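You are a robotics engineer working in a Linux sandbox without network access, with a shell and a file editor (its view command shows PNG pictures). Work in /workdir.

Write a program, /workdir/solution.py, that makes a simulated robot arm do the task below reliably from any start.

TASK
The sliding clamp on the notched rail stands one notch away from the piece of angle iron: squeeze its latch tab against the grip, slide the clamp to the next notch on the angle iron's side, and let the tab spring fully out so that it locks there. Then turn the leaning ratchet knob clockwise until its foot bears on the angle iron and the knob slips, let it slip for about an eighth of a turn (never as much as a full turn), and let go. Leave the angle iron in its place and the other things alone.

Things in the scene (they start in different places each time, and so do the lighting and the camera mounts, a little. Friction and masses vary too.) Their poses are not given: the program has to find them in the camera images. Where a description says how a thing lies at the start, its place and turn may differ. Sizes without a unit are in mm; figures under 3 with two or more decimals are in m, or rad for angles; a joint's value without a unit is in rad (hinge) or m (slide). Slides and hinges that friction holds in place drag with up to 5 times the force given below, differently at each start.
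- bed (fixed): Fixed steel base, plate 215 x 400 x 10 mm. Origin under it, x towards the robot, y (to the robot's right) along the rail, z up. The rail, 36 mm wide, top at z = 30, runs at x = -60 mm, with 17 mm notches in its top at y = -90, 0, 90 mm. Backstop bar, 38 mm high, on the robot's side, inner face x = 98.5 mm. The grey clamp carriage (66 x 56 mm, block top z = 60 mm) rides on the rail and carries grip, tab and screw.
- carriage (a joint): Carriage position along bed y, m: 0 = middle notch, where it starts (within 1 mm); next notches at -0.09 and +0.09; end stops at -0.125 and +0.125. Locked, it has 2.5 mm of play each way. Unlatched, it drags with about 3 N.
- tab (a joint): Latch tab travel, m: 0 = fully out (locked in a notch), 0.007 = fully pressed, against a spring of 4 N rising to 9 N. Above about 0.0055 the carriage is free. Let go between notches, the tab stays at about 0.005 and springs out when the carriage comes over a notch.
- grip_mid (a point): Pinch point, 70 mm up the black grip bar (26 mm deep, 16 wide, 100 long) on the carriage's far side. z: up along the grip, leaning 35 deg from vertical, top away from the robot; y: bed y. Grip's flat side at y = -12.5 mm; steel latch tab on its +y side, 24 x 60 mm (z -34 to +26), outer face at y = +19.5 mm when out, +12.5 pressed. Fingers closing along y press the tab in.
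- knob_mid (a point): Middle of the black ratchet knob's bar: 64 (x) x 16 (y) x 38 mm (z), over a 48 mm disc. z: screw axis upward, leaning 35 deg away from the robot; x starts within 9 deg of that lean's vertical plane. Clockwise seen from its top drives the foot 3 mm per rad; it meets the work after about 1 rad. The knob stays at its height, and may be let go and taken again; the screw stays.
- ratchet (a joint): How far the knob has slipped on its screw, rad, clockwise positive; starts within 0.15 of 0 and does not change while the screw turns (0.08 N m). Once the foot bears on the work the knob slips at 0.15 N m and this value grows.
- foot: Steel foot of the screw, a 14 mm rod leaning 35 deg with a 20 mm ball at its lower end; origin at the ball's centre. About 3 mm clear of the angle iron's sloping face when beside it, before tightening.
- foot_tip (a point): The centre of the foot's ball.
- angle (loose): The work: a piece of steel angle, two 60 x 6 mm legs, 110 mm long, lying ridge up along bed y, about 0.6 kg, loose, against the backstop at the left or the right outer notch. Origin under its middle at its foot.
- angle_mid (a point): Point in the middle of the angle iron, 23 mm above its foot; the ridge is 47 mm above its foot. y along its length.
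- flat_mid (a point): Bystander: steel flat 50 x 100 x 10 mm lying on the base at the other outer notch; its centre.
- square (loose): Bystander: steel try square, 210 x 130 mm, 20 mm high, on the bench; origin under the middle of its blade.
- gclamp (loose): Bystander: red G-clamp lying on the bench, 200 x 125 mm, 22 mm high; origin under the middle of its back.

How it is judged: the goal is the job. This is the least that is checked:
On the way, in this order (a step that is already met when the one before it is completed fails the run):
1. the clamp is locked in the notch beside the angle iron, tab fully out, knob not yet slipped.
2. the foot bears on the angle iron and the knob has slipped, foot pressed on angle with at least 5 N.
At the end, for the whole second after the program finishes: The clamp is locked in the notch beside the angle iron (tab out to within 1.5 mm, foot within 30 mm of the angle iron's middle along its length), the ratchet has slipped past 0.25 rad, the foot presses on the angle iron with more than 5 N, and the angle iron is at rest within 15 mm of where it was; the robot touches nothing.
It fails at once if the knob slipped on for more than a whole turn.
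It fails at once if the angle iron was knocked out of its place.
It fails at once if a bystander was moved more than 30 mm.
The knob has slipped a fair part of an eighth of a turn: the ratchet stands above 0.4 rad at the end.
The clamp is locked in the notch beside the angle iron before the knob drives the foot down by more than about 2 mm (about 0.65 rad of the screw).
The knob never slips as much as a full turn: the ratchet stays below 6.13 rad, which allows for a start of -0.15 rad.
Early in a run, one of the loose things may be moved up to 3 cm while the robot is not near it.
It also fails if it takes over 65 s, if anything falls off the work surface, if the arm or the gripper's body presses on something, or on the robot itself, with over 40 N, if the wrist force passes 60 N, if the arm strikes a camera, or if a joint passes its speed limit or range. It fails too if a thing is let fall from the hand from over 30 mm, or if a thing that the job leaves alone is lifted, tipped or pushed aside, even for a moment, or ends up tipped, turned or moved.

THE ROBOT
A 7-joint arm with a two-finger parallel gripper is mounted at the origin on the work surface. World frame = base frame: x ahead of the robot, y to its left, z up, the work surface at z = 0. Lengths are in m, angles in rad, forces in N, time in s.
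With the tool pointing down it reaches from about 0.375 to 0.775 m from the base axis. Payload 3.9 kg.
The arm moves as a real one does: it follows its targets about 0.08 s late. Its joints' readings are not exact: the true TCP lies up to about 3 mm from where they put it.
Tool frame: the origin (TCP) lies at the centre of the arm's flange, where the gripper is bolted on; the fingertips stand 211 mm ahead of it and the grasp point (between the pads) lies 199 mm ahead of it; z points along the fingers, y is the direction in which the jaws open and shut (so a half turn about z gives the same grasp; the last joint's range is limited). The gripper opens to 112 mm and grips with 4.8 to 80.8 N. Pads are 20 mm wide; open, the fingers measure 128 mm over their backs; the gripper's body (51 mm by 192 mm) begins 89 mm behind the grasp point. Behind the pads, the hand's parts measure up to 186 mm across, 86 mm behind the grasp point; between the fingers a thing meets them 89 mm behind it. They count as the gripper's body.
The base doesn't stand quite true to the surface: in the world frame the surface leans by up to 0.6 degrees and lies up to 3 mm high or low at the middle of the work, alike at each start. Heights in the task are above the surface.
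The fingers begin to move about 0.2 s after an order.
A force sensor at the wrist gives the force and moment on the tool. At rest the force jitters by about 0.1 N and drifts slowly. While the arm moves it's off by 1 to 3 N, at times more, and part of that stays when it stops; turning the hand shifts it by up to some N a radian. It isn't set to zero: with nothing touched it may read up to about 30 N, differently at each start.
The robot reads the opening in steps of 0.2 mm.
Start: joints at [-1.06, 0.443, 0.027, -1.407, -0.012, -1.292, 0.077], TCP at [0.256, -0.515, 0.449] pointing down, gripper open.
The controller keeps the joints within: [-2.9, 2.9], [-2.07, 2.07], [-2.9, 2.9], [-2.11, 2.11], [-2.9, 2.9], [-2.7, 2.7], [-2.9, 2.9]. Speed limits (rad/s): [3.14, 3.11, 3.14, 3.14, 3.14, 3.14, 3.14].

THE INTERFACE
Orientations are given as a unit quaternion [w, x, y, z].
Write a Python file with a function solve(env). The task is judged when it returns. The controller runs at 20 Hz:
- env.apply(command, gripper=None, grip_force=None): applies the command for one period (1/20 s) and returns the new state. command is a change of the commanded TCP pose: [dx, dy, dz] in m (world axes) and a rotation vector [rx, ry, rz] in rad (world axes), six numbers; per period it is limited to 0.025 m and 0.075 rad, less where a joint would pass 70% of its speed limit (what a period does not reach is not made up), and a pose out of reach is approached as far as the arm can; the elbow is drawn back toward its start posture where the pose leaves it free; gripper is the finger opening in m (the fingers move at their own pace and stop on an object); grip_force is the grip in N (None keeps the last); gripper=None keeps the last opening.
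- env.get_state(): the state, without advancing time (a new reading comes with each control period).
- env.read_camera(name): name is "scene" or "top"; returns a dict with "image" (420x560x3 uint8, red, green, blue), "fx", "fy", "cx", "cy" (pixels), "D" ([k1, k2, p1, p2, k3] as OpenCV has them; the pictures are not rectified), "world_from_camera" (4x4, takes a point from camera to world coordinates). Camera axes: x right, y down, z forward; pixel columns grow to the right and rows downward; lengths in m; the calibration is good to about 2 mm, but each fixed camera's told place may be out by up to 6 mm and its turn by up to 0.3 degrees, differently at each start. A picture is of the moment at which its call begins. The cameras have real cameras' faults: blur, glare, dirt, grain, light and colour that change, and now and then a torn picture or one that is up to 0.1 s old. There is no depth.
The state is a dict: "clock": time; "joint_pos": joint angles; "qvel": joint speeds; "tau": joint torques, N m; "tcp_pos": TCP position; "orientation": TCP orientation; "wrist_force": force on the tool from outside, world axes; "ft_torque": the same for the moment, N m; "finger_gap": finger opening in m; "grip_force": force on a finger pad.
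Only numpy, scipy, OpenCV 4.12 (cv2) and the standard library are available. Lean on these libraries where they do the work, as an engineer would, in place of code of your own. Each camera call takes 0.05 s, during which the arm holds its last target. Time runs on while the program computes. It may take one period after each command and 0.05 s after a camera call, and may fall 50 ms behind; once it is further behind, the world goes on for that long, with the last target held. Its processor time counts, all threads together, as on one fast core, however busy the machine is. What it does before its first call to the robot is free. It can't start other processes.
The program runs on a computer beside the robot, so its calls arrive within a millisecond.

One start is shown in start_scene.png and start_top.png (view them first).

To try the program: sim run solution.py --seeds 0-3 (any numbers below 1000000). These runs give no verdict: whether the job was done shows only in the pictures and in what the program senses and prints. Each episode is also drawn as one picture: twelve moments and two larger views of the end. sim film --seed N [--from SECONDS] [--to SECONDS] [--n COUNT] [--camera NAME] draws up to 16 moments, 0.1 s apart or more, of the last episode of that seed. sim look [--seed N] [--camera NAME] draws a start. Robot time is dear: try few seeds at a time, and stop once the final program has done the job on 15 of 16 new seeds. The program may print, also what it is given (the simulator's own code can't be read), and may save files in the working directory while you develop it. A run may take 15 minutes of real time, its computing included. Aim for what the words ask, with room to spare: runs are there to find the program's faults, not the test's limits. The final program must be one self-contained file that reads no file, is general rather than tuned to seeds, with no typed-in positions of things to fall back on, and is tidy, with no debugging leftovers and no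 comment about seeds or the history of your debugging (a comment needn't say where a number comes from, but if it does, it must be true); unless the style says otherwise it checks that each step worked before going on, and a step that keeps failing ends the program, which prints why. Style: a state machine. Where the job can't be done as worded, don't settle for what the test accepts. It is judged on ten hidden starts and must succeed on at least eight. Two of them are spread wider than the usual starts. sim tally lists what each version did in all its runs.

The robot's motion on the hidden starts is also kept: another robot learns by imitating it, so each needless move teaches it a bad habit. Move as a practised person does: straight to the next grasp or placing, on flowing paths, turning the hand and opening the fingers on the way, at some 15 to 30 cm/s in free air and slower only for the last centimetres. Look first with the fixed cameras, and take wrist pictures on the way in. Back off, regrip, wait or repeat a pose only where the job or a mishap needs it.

View /workdir/start_scene.png

View /workdir/start_top.png

```bash
cd /workdir; ls -la; sim --help; sim run --help; sim look --help; sim film --help; python3 -c "import numpy, scipy, cv2; print(numpy.__version__, scipy.__version__, cv2.__version__)"; nproc
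```

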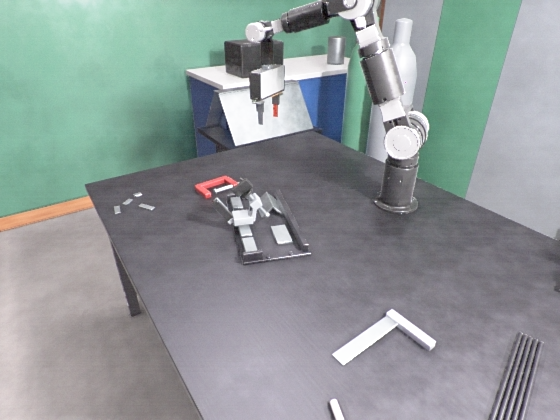

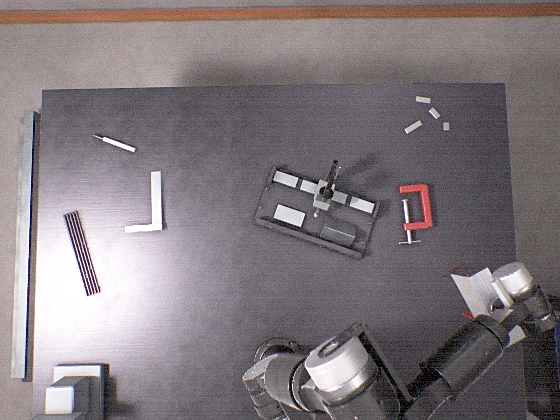

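```text
total 804
drwxr-xr-x  3 agent agent   4096 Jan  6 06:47 .
drwxr-xr-x 23 root  root    4096 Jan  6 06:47 ..
drwxr-xr-x  2 agent agent   4096 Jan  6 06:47 pics
-rw-r--r--  1 agent agent 315553 Jan  1  1970 start_scene.png
-rw-r--r--  1 agent agent 488863 Jan  1  1970 start_top.png
usage: sim [-h] {run,look,film,tally} ...

positional arguments:
  {run,look,film,tally}

options:
  -h, --help            show this help message and exit
usage: sim run [-h] [--seeds SEEDS] [--film] program

positional arguments:
  program

options:
  -h, --help     show this help message and exit
  --seeds SEEDS
  --film
usage: sim look [-h] [--seed SEED] [--camera CAMERA]

options:
  -h, --help       show this help message and exit
  --seed SEED
  --camera CAMERA
usage: sim film [-h] [--seed SEED] [--from START] [--to STOP] [--n N]
                [--camera CAMERA]

options:
  -h, --help       show this help message and exit
  --seed SEED
  --from START
  --to STOP
  --n N
  --camera CAMERA
2.3.5 1.16.1 4.12.0
4
```

```bash
cd /workdir; python3 -c "
import cv2
a=cv2.imread('start_top.png')[140:280,240:400]; b=cv2.imread('start_scene.png')[150:290,180:340]
cv2.imwrite('z.png',cv2.hconcat([cv2.resize(x,None,fx=6,fy=6,interpolation=cv2.INTER_CUBIC) for x in (a,b)]))"; sim look --seed 1; sim look --seed 2 --camera top; ls pics; sim tally
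```

View /workdir/z.png

```text
picture: /workdir/pics/look_1.png
picture: /workdir/pics/look_2.png
look_1.png
look_2.png
no runs yet
```

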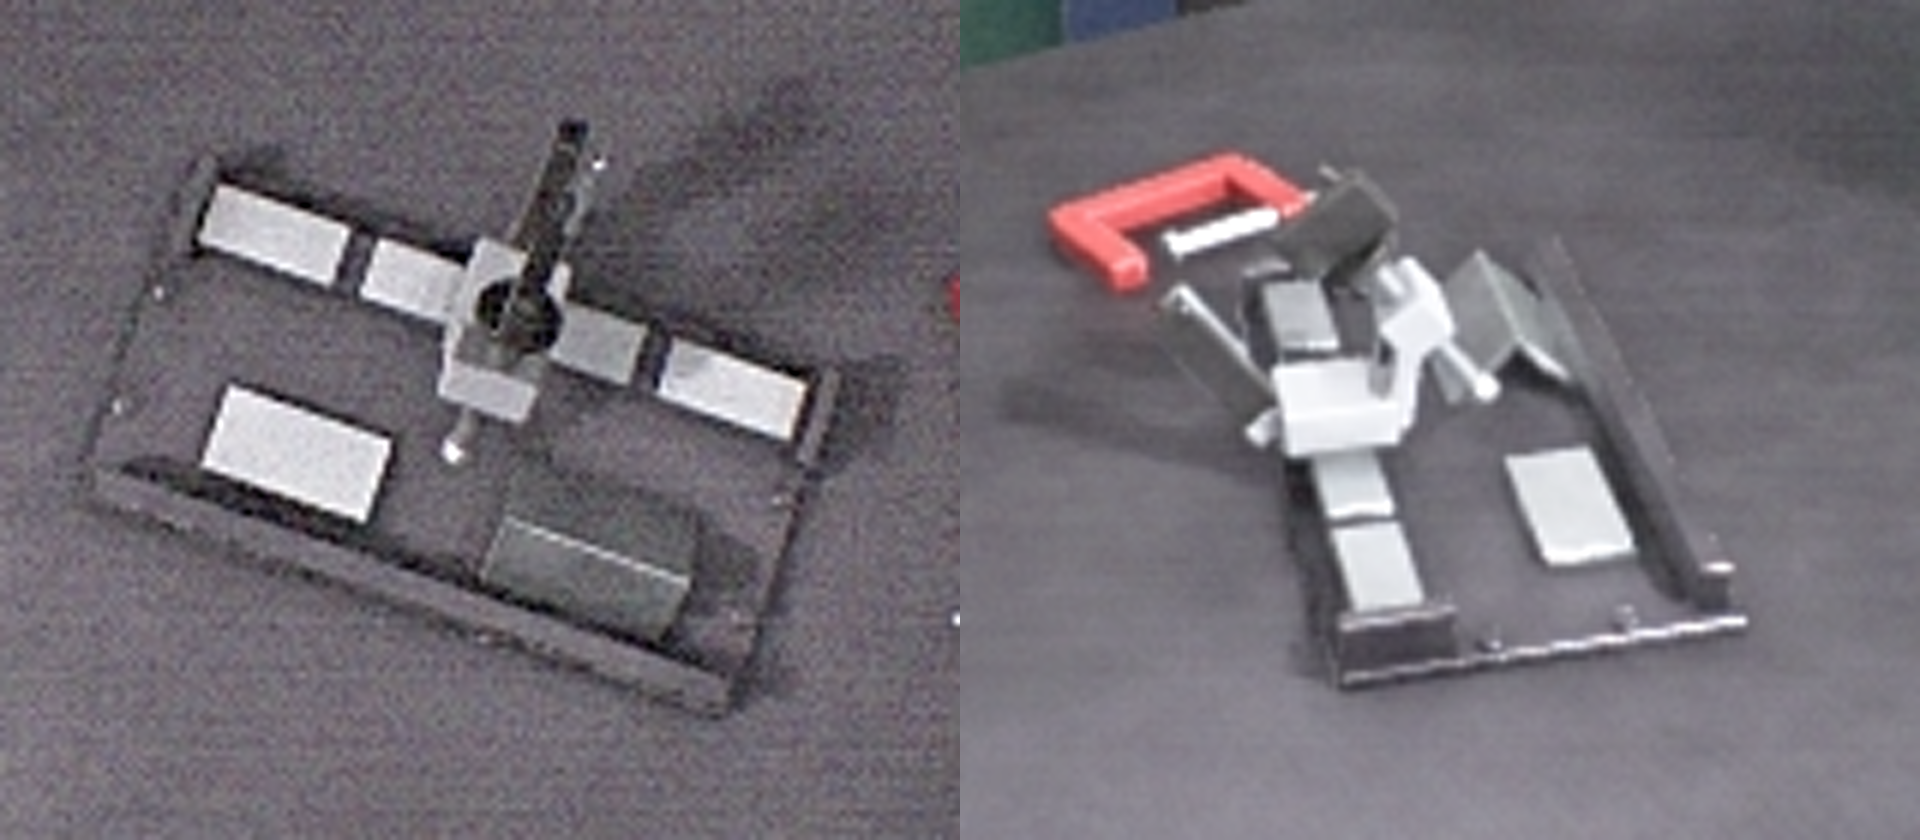

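View /workdir/pics/look_1.png

View /workdir/pics/look_2.png

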